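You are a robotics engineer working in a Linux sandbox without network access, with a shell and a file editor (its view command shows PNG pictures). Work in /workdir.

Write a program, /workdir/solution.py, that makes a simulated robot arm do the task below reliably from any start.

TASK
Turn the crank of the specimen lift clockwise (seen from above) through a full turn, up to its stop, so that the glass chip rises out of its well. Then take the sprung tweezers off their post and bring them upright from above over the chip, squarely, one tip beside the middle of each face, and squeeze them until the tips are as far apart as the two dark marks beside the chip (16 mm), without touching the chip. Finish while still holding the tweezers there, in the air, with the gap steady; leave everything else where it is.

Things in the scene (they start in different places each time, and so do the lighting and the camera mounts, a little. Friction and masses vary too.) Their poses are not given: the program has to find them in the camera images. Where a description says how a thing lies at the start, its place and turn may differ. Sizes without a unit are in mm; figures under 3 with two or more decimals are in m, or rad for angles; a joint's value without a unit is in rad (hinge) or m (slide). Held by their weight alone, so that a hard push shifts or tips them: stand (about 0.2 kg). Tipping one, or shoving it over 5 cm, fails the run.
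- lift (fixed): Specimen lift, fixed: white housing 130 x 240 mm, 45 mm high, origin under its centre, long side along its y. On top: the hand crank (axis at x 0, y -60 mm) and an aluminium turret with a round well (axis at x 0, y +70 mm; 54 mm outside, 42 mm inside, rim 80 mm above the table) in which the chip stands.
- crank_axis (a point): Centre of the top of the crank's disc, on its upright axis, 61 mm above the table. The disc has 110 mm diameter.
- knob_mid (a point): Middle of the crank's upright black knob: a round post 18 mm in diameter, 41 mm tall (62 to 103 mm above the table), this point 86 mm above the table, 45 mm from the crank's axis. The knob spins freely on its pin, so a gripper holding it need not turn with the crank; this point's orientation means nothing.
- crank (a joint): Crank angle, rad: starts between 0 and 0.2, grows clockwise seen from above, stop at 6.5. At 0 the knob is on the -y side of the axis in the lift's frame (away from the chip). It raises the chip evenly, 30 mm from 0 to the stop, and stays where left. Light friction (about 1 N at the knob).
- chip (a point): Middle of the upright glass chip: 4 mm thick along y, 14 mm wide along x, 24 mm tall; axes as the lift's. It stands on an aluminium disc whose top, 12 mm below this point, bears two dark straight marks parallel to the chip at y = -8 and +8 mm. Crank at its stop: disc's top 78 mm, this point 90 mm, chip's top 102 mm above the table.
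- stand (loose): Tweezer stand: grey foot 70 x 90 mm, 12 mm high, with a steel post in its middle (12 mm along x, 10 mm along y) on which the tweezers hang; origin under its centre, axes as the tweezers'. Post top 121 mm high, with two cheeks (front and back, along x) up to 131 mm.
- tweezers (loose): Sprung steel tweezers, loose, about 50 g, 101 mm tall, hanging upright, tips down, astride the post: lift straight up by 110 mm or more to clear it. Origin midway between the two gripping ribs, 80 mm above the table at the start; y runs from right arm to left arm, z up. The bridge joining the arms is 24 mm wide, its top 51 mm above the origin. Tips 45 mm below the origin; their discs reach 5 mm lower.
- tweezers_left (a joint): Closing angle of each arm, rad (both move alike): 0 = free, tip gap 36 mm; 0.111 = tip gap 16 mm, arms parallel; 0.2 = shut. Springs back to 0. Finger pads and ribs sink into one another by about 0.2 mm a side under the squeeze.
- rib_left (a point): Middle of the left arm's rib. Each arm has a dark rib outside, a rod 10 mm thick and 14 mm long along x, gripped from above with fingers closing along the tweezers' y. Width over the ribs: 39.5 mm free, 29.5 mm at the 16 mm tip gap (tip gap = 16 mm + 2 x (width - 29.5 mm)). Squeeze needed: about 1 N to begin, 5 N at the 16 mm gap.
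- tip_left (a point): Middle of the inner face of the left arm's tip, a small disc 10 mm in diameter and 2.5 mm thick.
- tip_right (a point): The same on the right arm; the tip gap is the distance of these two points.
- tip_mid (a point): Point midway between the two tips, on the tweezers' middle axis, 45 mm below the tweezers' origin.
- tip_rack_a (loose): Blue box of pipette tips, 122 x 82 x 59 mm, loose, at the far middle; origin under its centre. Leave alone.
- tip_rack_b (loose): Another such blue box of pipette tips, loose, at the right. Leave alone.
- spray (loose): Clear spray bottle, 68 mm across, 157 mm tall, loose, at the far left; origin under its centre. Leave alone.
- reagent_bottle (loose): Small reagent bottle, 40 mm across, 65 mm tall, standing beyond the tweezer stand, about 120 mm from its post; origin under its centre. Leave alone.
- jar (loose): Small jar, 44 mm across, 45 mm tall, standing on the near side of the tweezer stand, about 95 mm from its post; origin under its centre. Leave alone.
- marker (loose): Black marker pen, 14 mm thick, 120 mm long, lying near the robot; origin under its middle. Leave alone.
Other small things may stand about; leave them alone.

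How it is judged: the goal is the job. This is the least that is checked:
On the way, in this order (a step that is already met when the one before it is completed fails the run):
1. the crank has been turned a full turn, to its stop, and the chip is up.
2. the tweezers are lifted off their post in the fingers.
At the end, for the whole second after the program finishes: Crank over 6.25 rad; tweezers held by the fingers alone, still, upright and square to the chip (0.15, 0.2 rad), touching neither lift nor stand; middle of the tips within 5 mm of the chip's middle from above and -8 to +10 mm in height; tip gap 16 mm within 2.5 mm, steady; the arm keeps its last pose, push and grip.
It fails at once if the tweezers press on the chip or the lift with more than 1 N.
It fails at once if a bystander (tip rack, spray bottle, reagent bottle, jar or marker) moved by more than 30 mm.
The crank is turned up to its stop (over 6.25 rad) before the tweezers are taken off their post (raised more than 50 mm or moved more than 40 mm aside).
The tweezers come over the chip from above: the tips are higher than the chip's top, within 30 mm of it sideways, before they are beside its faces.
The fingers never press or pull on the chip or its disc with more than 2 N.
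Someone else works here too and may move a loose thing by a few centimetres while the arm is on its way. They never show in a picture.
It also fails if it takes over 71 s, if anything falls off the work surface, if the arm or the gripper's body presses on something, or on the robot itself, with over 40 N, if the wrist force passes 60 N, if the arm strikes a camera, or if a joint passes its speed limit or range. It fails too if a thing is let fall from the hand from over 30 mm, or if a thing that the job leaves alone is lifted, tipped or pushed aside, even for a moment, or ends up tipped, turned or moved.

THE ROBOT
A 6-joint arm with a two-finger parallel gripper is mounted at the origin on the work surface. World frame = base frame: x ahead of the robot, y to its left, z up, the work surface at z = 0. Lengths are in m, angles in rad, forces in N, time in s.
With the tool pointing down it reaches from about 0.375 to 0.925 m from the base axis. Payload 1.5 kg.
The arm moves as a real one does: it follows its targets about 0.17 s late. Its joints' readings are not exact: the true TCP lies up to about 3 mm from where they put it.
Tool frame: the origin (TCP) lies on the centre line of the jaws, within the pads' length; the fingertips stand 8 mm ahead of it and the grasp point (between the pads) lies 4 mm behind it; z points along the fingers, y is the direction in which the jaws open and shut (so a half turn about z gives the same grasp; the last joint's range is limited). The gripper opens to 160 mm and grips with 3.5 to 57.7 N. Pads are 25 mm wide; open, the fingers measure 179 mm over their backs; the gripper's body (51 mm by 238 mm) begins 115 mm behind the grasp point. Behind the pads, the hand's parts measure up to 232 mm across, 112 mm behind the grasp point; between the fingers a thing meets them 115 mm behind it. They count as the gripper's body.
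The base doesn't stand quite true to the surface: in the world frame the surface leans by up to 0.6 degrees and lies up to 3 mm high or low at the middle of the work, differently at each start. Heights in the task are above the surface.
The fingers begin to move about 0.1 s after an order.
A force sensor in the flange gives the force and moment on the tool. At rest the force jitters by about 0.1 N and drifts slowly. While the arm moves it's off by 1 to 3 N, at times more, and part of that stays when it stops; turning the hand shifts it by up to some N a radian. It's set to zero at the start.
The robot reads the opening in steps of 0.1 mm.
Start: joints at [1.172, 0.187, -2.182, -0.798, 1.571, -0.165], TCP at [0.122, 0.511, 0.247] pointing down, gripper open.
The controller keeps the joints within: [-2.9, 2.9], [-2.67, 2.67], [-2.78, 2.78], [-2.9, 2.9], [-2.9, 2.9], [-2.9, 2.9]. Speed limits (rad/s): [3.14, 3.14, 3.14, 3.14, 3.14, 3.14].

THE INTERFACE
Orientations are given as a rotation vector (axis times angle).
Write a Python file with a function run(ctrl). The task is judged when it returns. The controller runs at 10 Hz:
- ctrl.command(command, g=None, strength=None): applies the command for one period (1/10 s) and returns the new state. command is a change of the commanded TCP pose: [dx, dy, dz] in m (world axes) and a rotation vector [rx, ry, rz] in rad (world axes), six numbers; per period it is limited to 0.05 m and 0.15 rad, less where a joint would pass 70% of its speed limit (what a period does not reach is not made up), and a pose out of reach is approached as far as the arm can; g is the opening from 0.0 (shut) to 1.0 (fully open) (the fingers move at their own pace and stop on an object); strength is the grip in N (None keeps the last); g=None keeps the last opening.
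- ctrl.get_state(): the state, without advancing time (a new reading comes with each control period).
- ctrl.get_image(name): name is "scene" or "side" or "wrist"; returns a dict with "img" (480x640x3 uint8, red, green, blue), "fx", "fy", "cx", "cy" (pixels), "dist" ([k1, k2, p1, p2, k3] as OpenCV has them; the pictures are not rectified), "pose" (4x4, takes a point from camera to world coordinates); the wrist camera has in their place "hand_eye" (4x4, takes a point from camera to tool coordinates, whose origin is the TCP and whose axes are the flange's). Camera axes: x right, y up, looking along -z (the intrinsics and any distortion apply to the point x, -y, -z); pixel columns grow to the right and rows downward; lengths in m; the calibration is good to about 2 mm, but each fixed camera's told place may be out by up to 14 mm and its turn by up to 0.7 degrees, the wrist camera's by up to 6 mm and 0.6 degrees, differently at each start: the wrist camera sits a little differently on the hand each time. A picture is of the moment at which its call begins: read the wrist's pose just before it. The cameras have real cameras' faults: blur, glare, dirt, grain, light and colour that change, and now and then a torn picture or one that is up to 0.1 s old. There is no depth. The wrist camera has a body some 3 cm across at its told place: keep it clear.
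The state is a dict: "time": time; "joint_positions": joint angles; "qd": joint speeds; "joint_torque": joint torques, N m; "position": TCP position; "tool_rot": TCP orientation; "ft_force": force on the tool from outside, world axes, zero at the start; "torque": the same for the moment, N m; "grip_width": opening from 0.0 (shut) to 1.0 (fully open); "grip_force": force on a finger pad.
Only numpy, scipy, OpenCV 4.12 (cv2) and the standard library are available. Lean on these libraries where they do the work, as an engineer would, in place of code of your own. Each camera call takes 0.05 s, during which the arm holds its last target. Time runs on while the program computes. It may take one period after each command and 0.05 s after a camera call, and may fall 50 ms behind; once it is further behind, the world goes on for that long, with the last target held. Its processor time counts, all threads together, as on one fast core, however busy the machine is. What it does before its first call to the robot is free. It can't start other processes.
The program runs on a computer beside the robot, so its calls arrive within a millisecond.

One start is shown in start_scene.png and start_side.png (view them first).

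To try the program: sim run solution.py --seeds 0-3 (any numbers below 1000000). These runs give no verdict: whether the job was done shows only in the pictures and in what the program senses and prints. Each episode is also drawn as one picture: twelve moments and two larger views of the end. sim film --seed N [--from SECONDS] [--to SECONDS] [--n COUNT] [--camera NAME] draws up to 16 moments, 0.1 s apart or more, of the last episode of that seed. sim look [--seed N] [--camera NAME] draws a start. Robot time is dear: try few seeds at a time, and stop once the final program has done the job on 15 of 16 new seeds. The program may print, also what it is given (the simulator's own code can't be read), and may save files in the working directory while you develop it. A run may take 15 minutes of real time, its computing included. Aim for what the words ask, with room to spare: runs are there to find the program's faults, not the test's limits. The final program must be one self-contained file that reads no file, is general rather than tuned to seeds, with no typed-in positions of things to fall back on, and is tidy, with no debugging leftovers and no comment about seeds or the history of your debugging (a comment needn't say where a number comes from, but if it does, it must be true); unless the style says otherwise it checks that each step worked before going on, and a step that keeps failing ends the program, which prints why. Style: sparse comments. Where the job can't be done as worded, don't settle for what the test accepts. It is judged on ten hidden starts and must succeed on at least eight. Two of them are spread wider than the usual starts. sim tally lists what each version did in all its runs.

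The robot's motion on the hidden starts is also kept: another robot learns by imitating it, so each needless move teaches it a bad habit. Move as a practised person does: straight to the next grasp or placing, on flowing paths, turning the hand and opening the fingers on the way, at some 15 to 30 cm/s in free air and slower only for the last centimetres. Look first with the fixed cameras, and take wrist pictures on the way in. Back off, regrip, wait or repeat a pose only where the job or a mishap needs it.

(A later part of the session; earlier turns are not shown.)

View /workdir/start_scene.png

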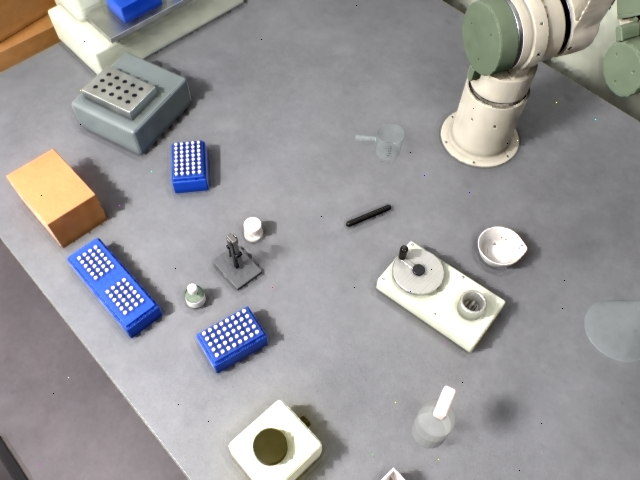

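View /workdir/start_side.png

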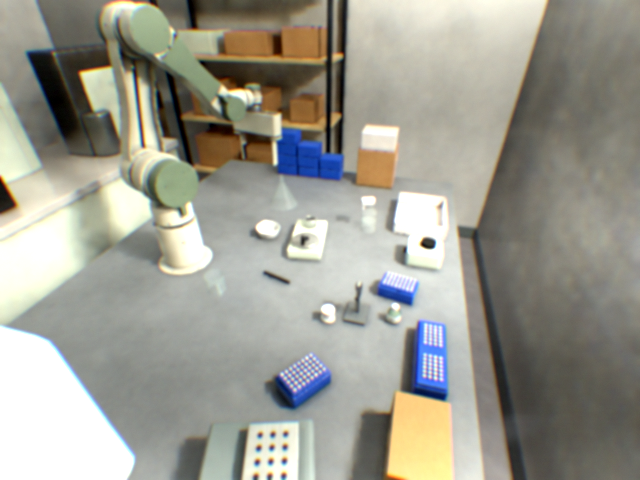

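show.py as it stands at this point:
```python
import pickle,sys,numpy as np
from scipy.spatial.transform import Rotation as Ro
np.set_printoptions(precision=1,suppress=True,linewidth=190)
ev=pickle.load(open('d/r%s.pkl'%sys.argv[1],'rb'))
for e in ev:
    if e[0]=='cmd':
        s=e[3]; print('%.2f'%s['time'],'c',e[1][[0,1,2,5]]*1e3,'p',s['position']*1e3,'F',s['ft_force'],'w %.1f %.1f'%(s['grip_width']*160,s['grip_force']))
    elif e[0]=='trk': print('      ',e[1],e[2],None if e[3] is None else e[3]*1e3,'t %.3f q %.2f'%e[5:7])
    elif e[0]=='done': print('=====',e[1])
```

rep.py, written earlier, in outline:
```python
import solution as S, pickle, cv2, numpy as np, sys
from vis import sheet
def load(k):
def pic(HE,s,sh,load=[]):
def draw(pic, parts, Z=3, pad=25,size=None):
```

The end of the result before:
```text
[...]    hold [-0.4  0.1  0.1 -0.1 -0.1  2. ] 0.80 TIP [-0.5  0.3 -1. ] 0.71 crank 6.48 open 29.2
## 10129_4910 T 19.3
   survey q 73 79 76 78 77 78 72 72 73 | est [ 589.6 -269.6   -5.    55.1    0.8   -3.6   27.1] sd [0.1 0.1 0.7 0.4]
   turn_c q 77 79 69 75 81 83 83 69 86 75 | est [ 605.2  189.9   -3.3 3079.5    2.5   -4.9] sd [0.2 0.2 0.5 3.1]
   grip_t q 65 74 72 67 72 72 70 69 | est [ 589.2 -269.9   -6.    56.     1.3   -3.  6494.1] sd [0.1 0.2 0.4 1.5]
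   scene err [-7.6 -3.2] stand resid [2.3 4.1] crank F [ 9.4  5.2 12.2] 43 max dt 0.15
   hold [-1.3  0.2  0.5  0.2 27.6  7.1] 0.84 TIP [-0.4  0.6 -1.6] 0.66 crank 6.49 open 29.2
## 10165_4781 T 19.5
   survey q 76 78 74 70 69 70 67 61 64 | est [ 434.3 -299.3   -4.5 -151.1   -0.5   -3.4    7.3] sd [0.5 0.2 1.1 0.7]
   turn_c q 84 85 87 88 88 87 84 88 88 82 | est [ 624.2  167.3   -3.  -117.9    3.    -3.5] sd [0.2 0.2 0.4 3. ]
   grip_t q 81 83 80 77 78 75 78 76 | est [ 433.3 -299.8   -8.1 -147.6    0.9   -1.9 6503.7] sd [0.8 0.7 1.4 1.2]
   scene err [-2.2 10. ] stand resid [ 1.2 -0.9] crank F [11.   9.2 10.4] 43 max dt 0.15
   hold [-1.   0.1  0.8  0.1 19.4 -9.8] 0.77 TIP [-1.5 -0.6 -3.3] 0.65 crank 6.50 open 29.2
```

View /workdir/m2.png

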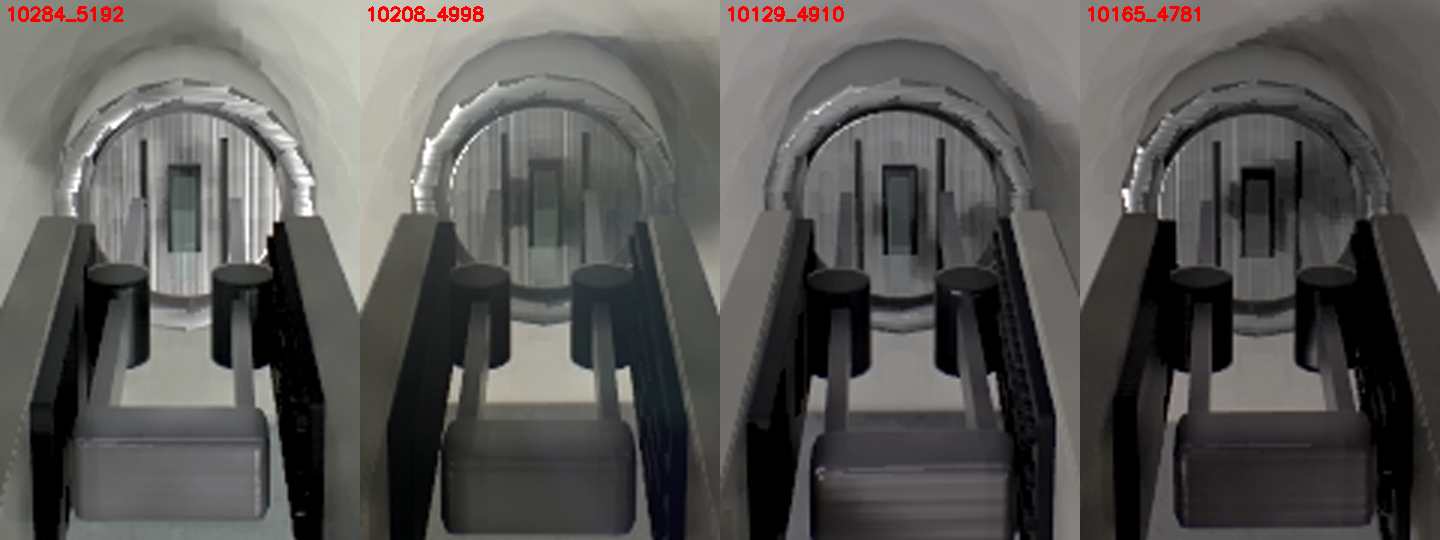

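```bash
cd /workdir; python3 show.py 10165_4781 | awk '/= grip_knob/,/= turn_crank/'; python3 show.py 10165_4781 | awk '/= grip_tw/,/= squeeze/' | tail -36
cat > touch.py <<'E'
import importlib.util, numpy as np
spec=importlib.util.spec_from_file_location('dev','/workdir/dev.py'); D=importlib.util.module_from_spec(spec); spec.loader.exec_module(D)
def run(ctrl):
    D.run(ctrl)
    for _ in range(3): s=ctrl.command(np.zeros(6))
    z0=s['position'][2]; f0=s['ft_force'][2]; out=[]
    for i in range(34):
        s=ctrl.command([0,0,-.0004,0,0,0]); out.append('%.1f:%.1f'%((z0-s['position'][2])*1e3,s['ft_force'][2]-f0))
        if i%3==2: print(*out,flush=True); out=[]
        if s['ft_force'][2]-f0>1.6: break
    print(*out)
E
sim run touch.py --seeds 5-8 | grep -v drawn; python3 summ.py 4
```

```text
===== grip_knob
6.20 c [-2.2  0.4 -0.   0. ] p [ 426.6 -344.3   80.2] F [ 1.9 -6.2 -2.8] w 17.8 10.0
6.30 c [-4.4  1.  -0.1  0. ] p [ 425.9 -344.1   80.2] F [ 3.  -6.8 -2.2] w 17.8 10.0
6.40 c [-6.3  2.3 -0.1  0. ] p [ 423.2 -343.5   80.2] F [ 3.5 -5.9 -0.4] w 17.8 10.0
6.50 c [-7.7  4.6 -0.1  0. ] p [ 418.1 -341.8   80.2] F [ 4.2 -6.5  1. ] w 17.8 10.0
6.60 c [-6.6  6.  -0.   0. ] p [ 411.1 -338.3   80.1] F [ 2.5 -5.6  2.7] w 17.8 10.0
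6.70 c [-5.2  7.2  0.1  0. ] p [ 404.1 -333.    80.2] F [ 1.6 -4.9  6. ] w 17.8 10.0
6.80 c [-3.7  8.1  0.2  0. ] p [ 398.3 -326.3   80.2] F [ 1.1 -5.2  6. ] w 17.8 10.0
6.90 c [-2.   8.7  0.2  0. ] p [ 393.9 -318.7   80.2] F [ 2.4 -3.7  4.7] w 17.8 10.0
7.00 c [-0.2  9.   0.2  0. ] p [ 391.  -310.2   80.3] F [ 3.4 -3.3  4.7] w 17.8 10.0
7.10 c [1.7 8.8 0.2 0. ] p [ 389.9 -301.3   80.4] F [ 3.  -3.5  4.3] w 17.8 10.0
7.20 c [3.4 8.3 0.2 0. ] p [ 390.5 -292.5   80.4] F [ 2.6 -2.9  4.5] w 17.8 10.0
7.30 c [5.  7.5 0.2 0. ] p [ 392.9 -284.    80.5] F [ 3.3 -3.9  4.1] w 17.8 10.0
7.40 c [6.4 6.3 0.2 0. ] p [ 396.8 -276.1   80.6] F [ 3.9 -5.4  3.8] w 17.8 10.0
7.50 c [7.6 4.9 0.2 0. ] p [ 402.1 -269.2   80.7] F [ 6.5 -6.3 -0.1] w 17.8 10.0
7.60 c [8.5 3.2 0.  0. ] p [ 408.3 -263.7   80.7] F [ 3.7 -6.1  0.3] w 17.8 10.0
7.70 c [8.9 1.5 0.  0. ] p [ 415.7 -259.4   80.8] F [ 2.3 -5.5  0.6] w 17.8 10.0
7.80 c [ 9.  -0.3  0.   0. ] p [ 424.4 -256.3   80.7] F [ 1.1 -2.5  4. ] w 17.8 10.0
7.90 c [ 8.8 -2.   0.2  0. ] p [ 433.8 -255.1   80.8] F [ 1.6 -0.4  5.2] w 17.8 10.0
8.00 c [ 8.2 -3.6  0.2  0. ] p [ 442.9 -255.8   80.8] F [1.8 0.3 4.6] w 17.8 10.0
8.10 c [ 7.3 -5.1  0.2  0. ] p [ 451.3 -258.2   80.8] F [1.3 0.4 4.6] w 17.8 10.0
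8.20 c [ 6.2 -6.5  0.2  0. ] p [ 459.1 -262.1   80.8] F [1.5 0.8 3.2] w 17.8 10.0
8.30 c [ 4.8 -7.6  0.1  0. ] p [ 465.9 -267.5   80.7] F [3.  1.6 2.5] w 17.8 10.0
8.40 c [ 3.2 -8.4  0.1  0. ] p [ 471.6 -273.9   80.7] F [ 3.6  1.8 -0.5] w 17.8 10.0
8.50 c [ 1.5 -8.8 -0.   0. ] p [ 475.9 -281.5   80.7] F [ 5.4  2.3 -2.3] w 17.8 10.0
8.60 c [-0.3 -8.9 -0.1  0. ] p [ 478.6 -289.9   80.7] F [ 8.6  3.  -5.5] w 17.8 10.0
8.70 c [-1.9 -8.7 -0.2  0. ] p [ 479.7 -298.7   80.7] F [12.   0.4 -8.7] w 17.8 10.0
8.80 c [-3.5 -8.1 -0.4  0. ] p [ 479.  -307.9   80.7] F [ 12.9  -0.2 -10. ] w 17.8 10.0
8.90 c [-5.  -7.2 -0.4  0. ] p [ 476.3 -317.2   80.6] F [ 12.4  -2.7 -10. ] w 17.8 10.0
9.00 c [-6.4 -6.1 -0.4  0. ] p [ 471.5 -326.    80.5] F [ 8.8 -3.7 -6.8] w 17.8 10.0
9.10 c [-7.6 -4.6 -0.3  0. ] p [ 465.5 -333.3   80.2] F [2.2 0.4 1.8] w 17.8 10.0
9.20 c [-8.6 -2.8  0.   0. ] p [ 459.  -338.3   80.1] F [2.4 2.8 7. ] w 17.8 10.0
9.30 c [-8.3 -1.   0.2  0. ] p [ 451.2 -342.2   80.1] F [3.4 1.9 5.8] w 17.8 10.0
9.40 c [-6.9  0.4  0.2  0. ] p [ 443.  -344.5   80.1] F [4.6 1.1 2.6] w 17.8 10.0
9.50 c [-5.3  1.   0.1  0. ] p [ 435.  -345.2   80.1] F [ 4.4 -1.6  0.6] w 17.8 10.0
9.60 c [-3.4  0.9 -0.   0. ] p [ 428.4 -344.7   80.2] F [ 4.3 -2.6  0.1] w 17.8 10.0
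9.70 c [-1.1  0.3 -0.   0. ] p [ 423.9 -343.8   80.2] F [ 4.2 -2.1 -1. ] w 17.8 10.0
9.80 c [-1.1  0.4 -0.1  0. ] p [ 421.5 -343.1   80.2] F [ 4.  -2.9 -2.2] w 17.8 10.0
9.90 c [-1.1  0.4 -0.1  0. ] p [ 420.2 -342.7   80.2] F [ 3.6 -2.8 -2.8] w 17.8 10.0
10.00 c [-1.   0.4 -0.1  0. ] p [ 419.1 -342.3   80.2] F [ 3.6 -3.5 -3.2] w 17.8 10.0
10.10 c [-1.   0.4 -0.1  0. ] p [ 418.7 -342.1   80.3] F [ 7.9 -7.  -9.2] w 17.8 10.0
10.20 c [ 3.5 -1.6 -0.4  0. ] p [ 418.6 -342.    80.4] F [ 10.5  -9.1 -13.1] w 17.8 10.0
10.30 c [0. 0. 0. 0.] p [ 418.8 -342.2   80.3] F [ 5.7 -4.2 -6.5] w 17.8 10.0
10.40 c [0. 0. 0. 0.] p [ 419.5 -342.9   80.7] F [ 3.2 -1.6  0.1] w 30.3 0.0
===== turn_crank
16.60 c [-12.6 -25.   -0.1  -2.4] p [573.4  65.8 225.7] F [ 3.4 -0.5 -2.4] w 33.1 3.5
16.70 c [-12.6 -25.   -0.1  -2.3] p [561.   40.9 225.6] F [ 3.1 -1.4 -0.5] w 33.1 3.5
16.80 c [-12.6 -25.   -0.1  -2.2] p [548.5  16.  225.7] F [ 1.1 -0.7  0.3] w 33.1 3.5
       LiftTrack 0 [ 432.1 -300.2   -9.4 -145.1   -0.6   -2.  6500. ] t 0.024 q 0.82
16.95 c [-18.9 -37.5  -0.2  -3.2] p [531.7 -16.6 225.7] F [ 3.8  1.  -0.4] w 33.1 3.5
       LiftTrack 0 [ 431.8 -300.6   -9.  -149.4   -1.3   -2.2 6500. ] t 0.020 q 0.84
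17.10 c [-19.1 -36.7  -0.2  -0.4] p [514.1 -51.9 225.7] F [ 4.8  1.3 -0.6] w 33.1 3.5
       LiftTrack 0 [ 431.8 -301.1   -9.5 -147.5   -2.2   -2.7 6500. ] t 0.020 q 0.80
17.25 c [-15.6 -30.2  -0.2  -1.3] p [495.4 -88.2 225.6] F [4.2 0.6 0.7] w 33.1 3.5
       LiftTrack 0 [ 431.7 -301.2  -10.5 -148.3   -1.    -2.5 6478.3] t 0.016 q 0.78
17.40 c [-12.1 -23.5 -15.5  -0.8] p [ 479.8 -119.9  225.6] F [2.2 0.8 1.3] w 33.1 3.5
       LiftTrack 0 [ 432.6 -300.3   -9.2 -147.6    0.1   -2.5 6497.6] t 0.020 q 0.79
17.55 c [ -8.4 -16.5 -21.5  -0.6] p [ 466.8 -145.1  214.4] F [ 1.6 -0.9  0.7] w 33.1 3.5
       LiftTrack 0 [ 433.3 -299.8   -8.1 -147.9    0.9   -1.9 6503.7] t 0.020 q 0.76
17.70 c [ -2.4  -4.4 -19.2  -0.2] p [ 456.9 -163.1  194.3] F [ 1.  -1.7 -2.4] w 33.1 3.5
       LiftTrack 0 [ 433.8 -299.4   -7.  -146.     2.    -1.2 6505.4] t 0.020 q 0.79
17.85 c [ -0.6  -1.1 -15.4  -0.2] p [ 452.7 -170.9  174.7] F [ 1.3 -2.3 -1.8] w 33.1 3.5
       LiftTrack 0 [ 434.1 -299.3   -6.5 -145.1    2.1   -0.8 6519.1] t 0.020 q 0.76
18.00 c [  0.4  -0.1 -12.4   0. ] p [ 451.6 -173.4  158.4] F [ 2.2 -1.4 -1.3] w 33.1 3.5
18.10 c [ 0.3  0.4 -6.5  0. ] p [ 452.6 -174.5  149.6] F [ 3.4 -1.3  0.1] w 33.1 3.5
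18.20 c [-0.1  0.5 -5.6  0. ] p [ 452.3 -174.1  140.4] F [ 2.5 -1.6  0.2] w 33.1 3.5
18.30 c [-0.1  0.4 -3.5  0. ] p [ 452.5 -174.2  133.9] F [ 2.3 -1.1 -0.7] w 33.1 3.5
18.40 c [-0.1  0.4 -1.8  0. ] p [ 452.2 -173.5  128.6] F [ 2.6 -1.6 -0.2] w 33.1 3.5
18.50 c [ 0.   0.3 -0.9  0. ] p [ 452.1 -172.6  125.2] F [ 3.2 -1.9 -0.4] w 33.1 3.5
18.60 c [ 0.1  0.  -0.9  0. ] p [ 452.3 -171.9  123.5] F [ 3.2 -1.3 -0.2] w 33.1 3.5
===== bring_over_chip
18.70 c [ 0.  -0.1 -0.   0. ] p [ 452.4 -171.5  122.4] F [ 2.9 -1.1 -0.2] w 33.1 3.5
18.80 c [-0.  -0.2  0.   0. ] p [ 452.4 -171.3  121.7] F [ 2.6 -1.5 -0.3] w 33.1 3.5
18.90 c [ 0.  -0.3  0.1  0. ] p [ 452.4 -171.3  121.6] F [ 2.9 -1.5 -0.2] w 33.1 3.5
19.00 c [-0.  -0.3  0.1  0. ] p [ 452.3 -171.3  121.5] F [ 2.8 -1.7 -0.2] w 32.2 3.9
19.10 c [ 0.  -0.3  0.1  0. ] p [ 452.4 -171.3  121.5] F [ 2.8 -1.6 -0.1] w 31.3 4.2
19.20 c [ 0.  -0.3  0.1  0. ] p [ 452.3 -171.4  121.5] F [ 2.7 -1.4 -0. ] w 30.3 4.6
19.30 c [ 0.  -0.3  0.1  0. ] p [ 452.1 -171.7  121.3] F [ 2.9 -1.4 -0.1] w 29.3 5.0
19.40 c [0. 0. 0. 0.] p [ 451.9 -172.1  121.2] F [ 2.8 -1.4 -0.1] w 29.2 5.0
19.50 c [0. 0. 0. 0.] p [ 452.  -172.5  121.3] F [ 3.1 -1.7 -0.4] w 29.2 5.0
===== squeeze
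seed 5: ran (23.94 s, 0.44 s of it while the program computed)
  peaks (forces smoothed over 0.04 s; joint_speed as a share of its limit): {'wrist_N': 16.33, 'joint_speed': 0.25}
  printed:
    key 10165_4781 calibrate_wrist 0.1 survey 0.6 grip_knob 5.7 turn_crank 10.0 grip_tweezers 14.5 bring_over_chip 18.1 squeeze 19.0 open 29.22 F 5.01
    -0.0:0.2 -0.0:0.2 0.1:0.2
    0.5:0.4 1.0:0.2 1.4:0.1
    1.9:0.1 2.4:-0.0 2.8:-0.1
    3.2:0.1 3.7:0.1 4.1:0.3
    4.5:0.1 4.9:0.2 5.3:0.2
    5.7:0.4 6.1:0.6 6.5:0.5
    6.9:0.6 7.3:0.6 7.7:0.2
    8.1:0.2 8.5:0.4 8.9:0.0
    9.3:0.2 9.7:0.0 10.1:0.2
    10.5:0.2 10.9:-0.1 11.3:0.0
    11.7:0.5 12.0:0.9 12.2:2.3
seed 6: ran (21.37 s, 0.52 s of it while the program computed)
  peaks (forces smoothed over 0.04 s; joint_speed as a share of its limit): {'wrist_N': 21.75, 'joint_speed': 0.21}
  printed:
    key 10182_4943 calibrate_wrist 0.1 survey 0.7 grip_knob 4.7 turn_crank 9.2 grip_tweezers 12.7 bring_over_chip 16.3 squeeze 17.2 open 29.22 F 5.02
    0.0:-0.2 0.2:0.2 0.5:-0.2
    1.0:0.1 1.4:0.2 1.8:0.2
    2.2:0.1 2.6:0.5 3.0:0.3
    3.4:0.4 3.8:0.3 4.2:0.1
    4.6:0.0 5.0:0.3 5.4:0.3
    5.8:0.3 6.2:0.2 6.6:0.3
    7.0:0.4 7.4:0.7 7.8:0.6
    8.2:0.4 8.6:0.5 8.9:1.2
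    9.0:1.7
seed 7: ran (22.27 s, 0.57 s of it while the program computed)
  peaks (forces smoothed over 0.04 s; joint_speed as a share of its limit): {'wrist_N': 18.95, 'joint_speed': 0.22}
  printed:
    key 9928_4754 calibrate_wrist 0.1 survey 0.8 grip_knob 5.6 turn_crank 9.9 grip_tweezers 14.3 bring_over_chip 17.8 squeeze 18.7 open 29.22 F 5.02
    -0.0:-0.1 0.2:0.2 0.6:-0.0
    1.0:-0.2 1.4:-0.4 1.8:-0.4
    2.2:-0.4 2.6:-0.4 3.0:-0.2
    3.4:-0.1 3.8:0.1 4.2:0.0
    4.6:-0.2 5.0:0.0 5.4:0.1
    5.8:0.1 6.2:0.3 6.4:0.9
    6.5:2.2
seed 8: ran (20.67 s, 0.57 s of it while the program computed)
  peaks (forces smoothed over 0.04 s; joint_speed as a share of its limit): {'wrist_N': 17.09, 'joint_speed': 0.23}
  printed:
    key 10481_5004 calibrate_wrist 0.1 survey 0.8 grip_knob 4.6 turn_crank 9.0 grip_tweezers 12.3 bring_over_chip 15.8 squeeze 16.7 open 29.22 F 5.02
    -0.0:0.1 0.3:-0.1 0.6:-0.1
    0.9:-0.3 1.4:-0.2 1.8:-0.1
    2.2:-0.1 2.6:-0.3 3.0:-0.2
    3.4:-0.3 3.8:0.3 4.2:-0.2
    4.6:0.0 5.0:-0.2 5.4:0.0
    5.8:-0.2 6.2:0.1 6.6:0.1
    7.0:-0.1 7.4:0.2 7.8:0.1
    7.9:1.1 8.0:2.9
4 run
## 10165_4781 T 19.0
   survey q 73 75 71 67 66 67 64 62 67 | est [ 434.2 -299.3   -4.2 -150.2   -0.7   -3.3    7.5] sd [0.4 0.2 0.5 0.7]
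   turn_c q 80 85 85 86 83 90 85 86 91 85 | est [ 624.4  167.3   -2.6 -118.6    2.9   -3.6] sd [0.2 0.3 0.4 2.8]
   grip_t q 54 48 56 56 57 60 54 58 | est [ 436.7 -295.3   -0.9 -149.1   -0.3   -1.5 6508.8] sd [1.  1.1 1.3 0.4]
   scene err [-2.2 10.1] stand resid [ 1.4 -0.9] crank F [10.6  9.4 11.1] 43 max dt 0.15
   hold [-0.9  0.   0.7  0.9  0.8 -9.4] 0.92 TIP [1.4 4.3 4. ] 0.62 crank 6.50 open 29.2
## 10481_5004 T 16.7
   survey q 73 80 79 77 81 80 72 61 60 | est [526.2 132.5  -2.7 201.1  -2.   -2.2  -5.3] sd [0.3 0.3 0.9 1.4]
   turn_c q 77 88 87 91 93 92 92 92 90 96 | est [ 632.4  -77.1   -3.  2947.7   -1.4    0.1] sd [0.2 0.2 0.2 2.8]
   grip_t q 64 72 66 70 72 68 66 66 | est [ 525.2  132.5   -3.3  198.     0.5   -1.2 6489. ] sd [0.1 0.1 0.7 1.5]
   scene err [-15.6   7.1] stand resid [1.5 0.8] crank F [11.5  9.4 12.5] 44 max dt 0.15
   hold [-0.4  0.1  0.9  0.2 -2.9 -5.7] 0.93 TIP [ 0.7 -0.8  0.1] 0.69 crank 6.48 open 29.2
## 10182_4943 T 17.2
   survey q 59 80 75 74 80 80 76 75 71 | est [642.  177.8   1.3 -86.9   0.5  -3.9  61.2] sd [0.5 0.2 0.8 1.9]
   turn_c q 28 37 42 46 82 84 87 87 88 88 85 | est [ 545.7  -87.1   -1.3 2807.7    0.2    2.5] sd [0.  0.  0.1 0.5]
   grip_t q 72 82 77 79 80 73 70 70 | est [ 640.6  178.2   -1.   -89.4    0.2   -1.8 6478. ] sd [0.2 0.1 0.1 2.3]
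   scene err [-8.1  0.1] stand resid [-10.8   2.1] crank F [15.6 10.5 16.1] 45 max dt 0.15
   hold [ -0.4   0.   -0.7  -0.1  -1.1 -13.1] 0.99 TIP [-1.4  1.1 -1.2] 0.65 crank 6.46 open 29.2
## 9928_4754 T 18.7
   survey q 71 80 83 83 84 85 82 78 71 | est [ 600.1 -192.1   -2.2 -193.2    0.5   -3.6  117.1] sd [0.2 0.1 0.4 0.7]
   turn_c q 70 60 69 72 90 85 84 79 87 78 | est [507.1 274.7  -0.  412.1   1.1  -6. ] sd [0.3 0.1 1.  6.7]
   grip_t q 67 80 75 78 84 83 80 71 | est [ 599.5 -192.2   -2.7 -194.4    1.9   -2.6 6502.8] sd [0.1 0.2 0.2 0.7]
   scene err [14.2 -7.5] stand resid [-2.5  1.4] crank F [14.   6.8 12.5] 43 max dt 0.15
   hold [-1.2  0.2  1.3  0.  32.9  1.9] 0.86 TIP [-0.4  0.5 -2.2] 0.72 crank 6.48 open 29.2
```

```bash
cd /workdir; python3 show.py 10165_4781 | awk '/= grip_tw/,/= squeeze/' | tail -34; cat > t6.py <<'E'
from rep import *
HE,F,ev=load(sys.argv[1]); ims=[]
for f in [f for f in F if f[0]==sys.argv[2] or f[0]==sys.argv[3]]:
    q=f[3][4] if f[3] else q
    if f[3] and f[3][2]==0: q=f[3][3]
    ims.append(draw(pic(HE,f[1],f[2]),(S.lift_model if len(q)==7 else S.stand_model)(q),2 if len(q)==6 else 1.5))
cv2.imwrite('m.png',sheet(ims,3 if len(q)==7 else 4))
E
python3 t6.py 10165_4781 grip_tweezers squeeze
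```

View /workdir/m.png

```text
16.29 c [-12.6 -25.   -0.1  -2.1] p [548.6  15.9 225.7] F [ 4.  -1.4 -0.9] w 33.1 3.5
       LiftTrack 0 [ 444.1 -287.8    7.5 -144.4    0.1    0.4 6500. ] t 0.060 q 0.55
16.44 c [-18.9 -37.5  -0.2  -3. ] p [531.8 -16.7 225.7] F [ 4.2  1.3 -1. ] w 33.1 3.5
       LiftTrack 1 [ 444.1 -287.8    7.5 -144.4    0.1    0.4 6500. ] t 0.051 q 0.48
16.59 c [-16.2 -35.   -0.2  -0.4] p [514.2 -51.9 225.7] F [ 3.8  1.6 -2.3] w 33.1 3.5
       LiftTrack 0 [ 440.6 -291.8    4.3 -146.8    0.1    0.1 6500. ] t 0.020 q 0.56
16.74 c [-13.  -28.2  -0.2  -0.2] p [497.6 -86.9 225.7] F [ 3.5  0.5 -0.1] w 33.1 3.5
       LiftTrack 0 [ 438.6 -293.4    1.2 -148.8    1.2   -0.  6509.6] t 0.020 q 0.57
16.89 c [-10.5 -22.  -16.4  -0.7] p [ 484.5 -116.8  225.6] F [3.  0.2 0.5] w 33.1 3.5
       LiftTrack 0 [ 437.6 -294.6    0.  -149.7   -0.3   -0.8 6504.4] t 0.020 q 0.58
17.04 c [ -7.3 -14.1 -18.8  -0.9] p [ 473.1 -140.4  213.7] F [ 2.5 -0.3 -0. ] w 33.1 3.5
       LiftTrack 0 [ 436.7 -295.3   -0.9 -149.1   -0.7   -1.5 6511.2] t 0.020 q 0.61
17.19 c [ -2.5  -4.1 -17.1  -1. ] p [ 464.5 -156.4  195.5] F [ 2.4 -1.4 -1.9] w 33.1 3.5
       LiftTrack 0 [ 436.  -296.    -1.9 -149.1   -0.5   -1.5 6496.9] t 0.019 q 0.55
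17.34 c [ -1.3  -1.6 -14.1  -1. ] p [ 460.7 -163.4  178.1] F [ 2.  -1.5 -0.2] w 33.1 3.5
       LiftTrack 0 [ 435.8 -296.4   -2.4 -149.9   -0.2   -2.  6508.8] t 0.020 q 0.59
17.49 c [ -1.2  -1.2 -11.6  -0.7] p [ 459.1 -166.2  163.4] F [ 1.9 -1.  -0.5] w 33.1 3.5
17.59 c [-0.7 -0.4 -6.3 -0.2] p [ 459.1 -167.8  155.2] F [ 2.5 -2.1  0.1] w 33.1 3.5
17.69 c [-0.5  0.1 -5.5 -0.2] p [ 457.8 -168.2  146.5] F [ 2.3 -1.6 -1.2] w 33.1 3.5
17.79 c [-0.3  0.2 -3.  -0.1] p [ 457.3 -168.5  140.2] F [ 2.8 -1.  -0.8] w 33.1 3.5
17.89 c [-0.3  0.2 -1.5 -0.1] p [ 456.7 -168.   135.2] F [ 3.2 -1.9 -1.3] w 33.1 3.5
17.99 c [-0.1  0.  -0.8 -0. ] p [ 456.3 -167.7  132.3] F [ 3.5 -1.4 -0.8] w 33.1 3.5
18.09 c [-0.1 -0.  -0.8 -0.1] p [ 456.2 -167.7  130.8] F [ 3.2 -1.8 -0.2] w 33.1 3.5
===== bring_over_chip
18.19 c [-0. -0. -0.  0.] p [ 456.1 -167.6  129.8] F [ 2.5 -1.4  0.2] w 33.1 3.5
18.29 c [ 0.  -0.1  0.   0. ] p [ 455.9 -167.4  129.2] F [ 2.6 -1.4 -0.2] w 33.1 3.5
18.39 c [ 0.  -0.1  0.1  0. ] p [ 455.9 -167.4  129. ] F [ 2.7 -1.4 -0.1] w 33.1 3.5
18.49 c [ 0.  -0.1  0.1  0. ] p [ 455.9 -167.4  129. ] F [ 2.8 -1.3 -0.2] w 32.2 3.9
18.59 c [ 0.  -0.1  0.1  0. ] p [ 455.9 -167.4  129. ] F [ 2.9 -1.3 -0.2] w 31.3 4.2
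18.69 c [ 0.  -0.1  0.1  0. ] p [ 455.9 -167.4  129. ] F [ 2.8 -1.3 -0.2] w 30.3 4.6
18.79 c [ 0.  -0.1  0.1  0. ] p [ 455.8 -167.4  128.9] F [ 3.2 -1.5 -0. ] w 29.3 5.0
18.89 c [0. 0. 0. 0.] p [ 455.5 -167.2  128.6] F [ 2.7 -1.1 -0.1] w 29.2 5.0
18.99 c [0. 0. 0. 0.] p [ 455.6 -167.2  128.7] F [ 2.8 -1.6 -0.3] w 29.2 5.0
===== squeeze
```

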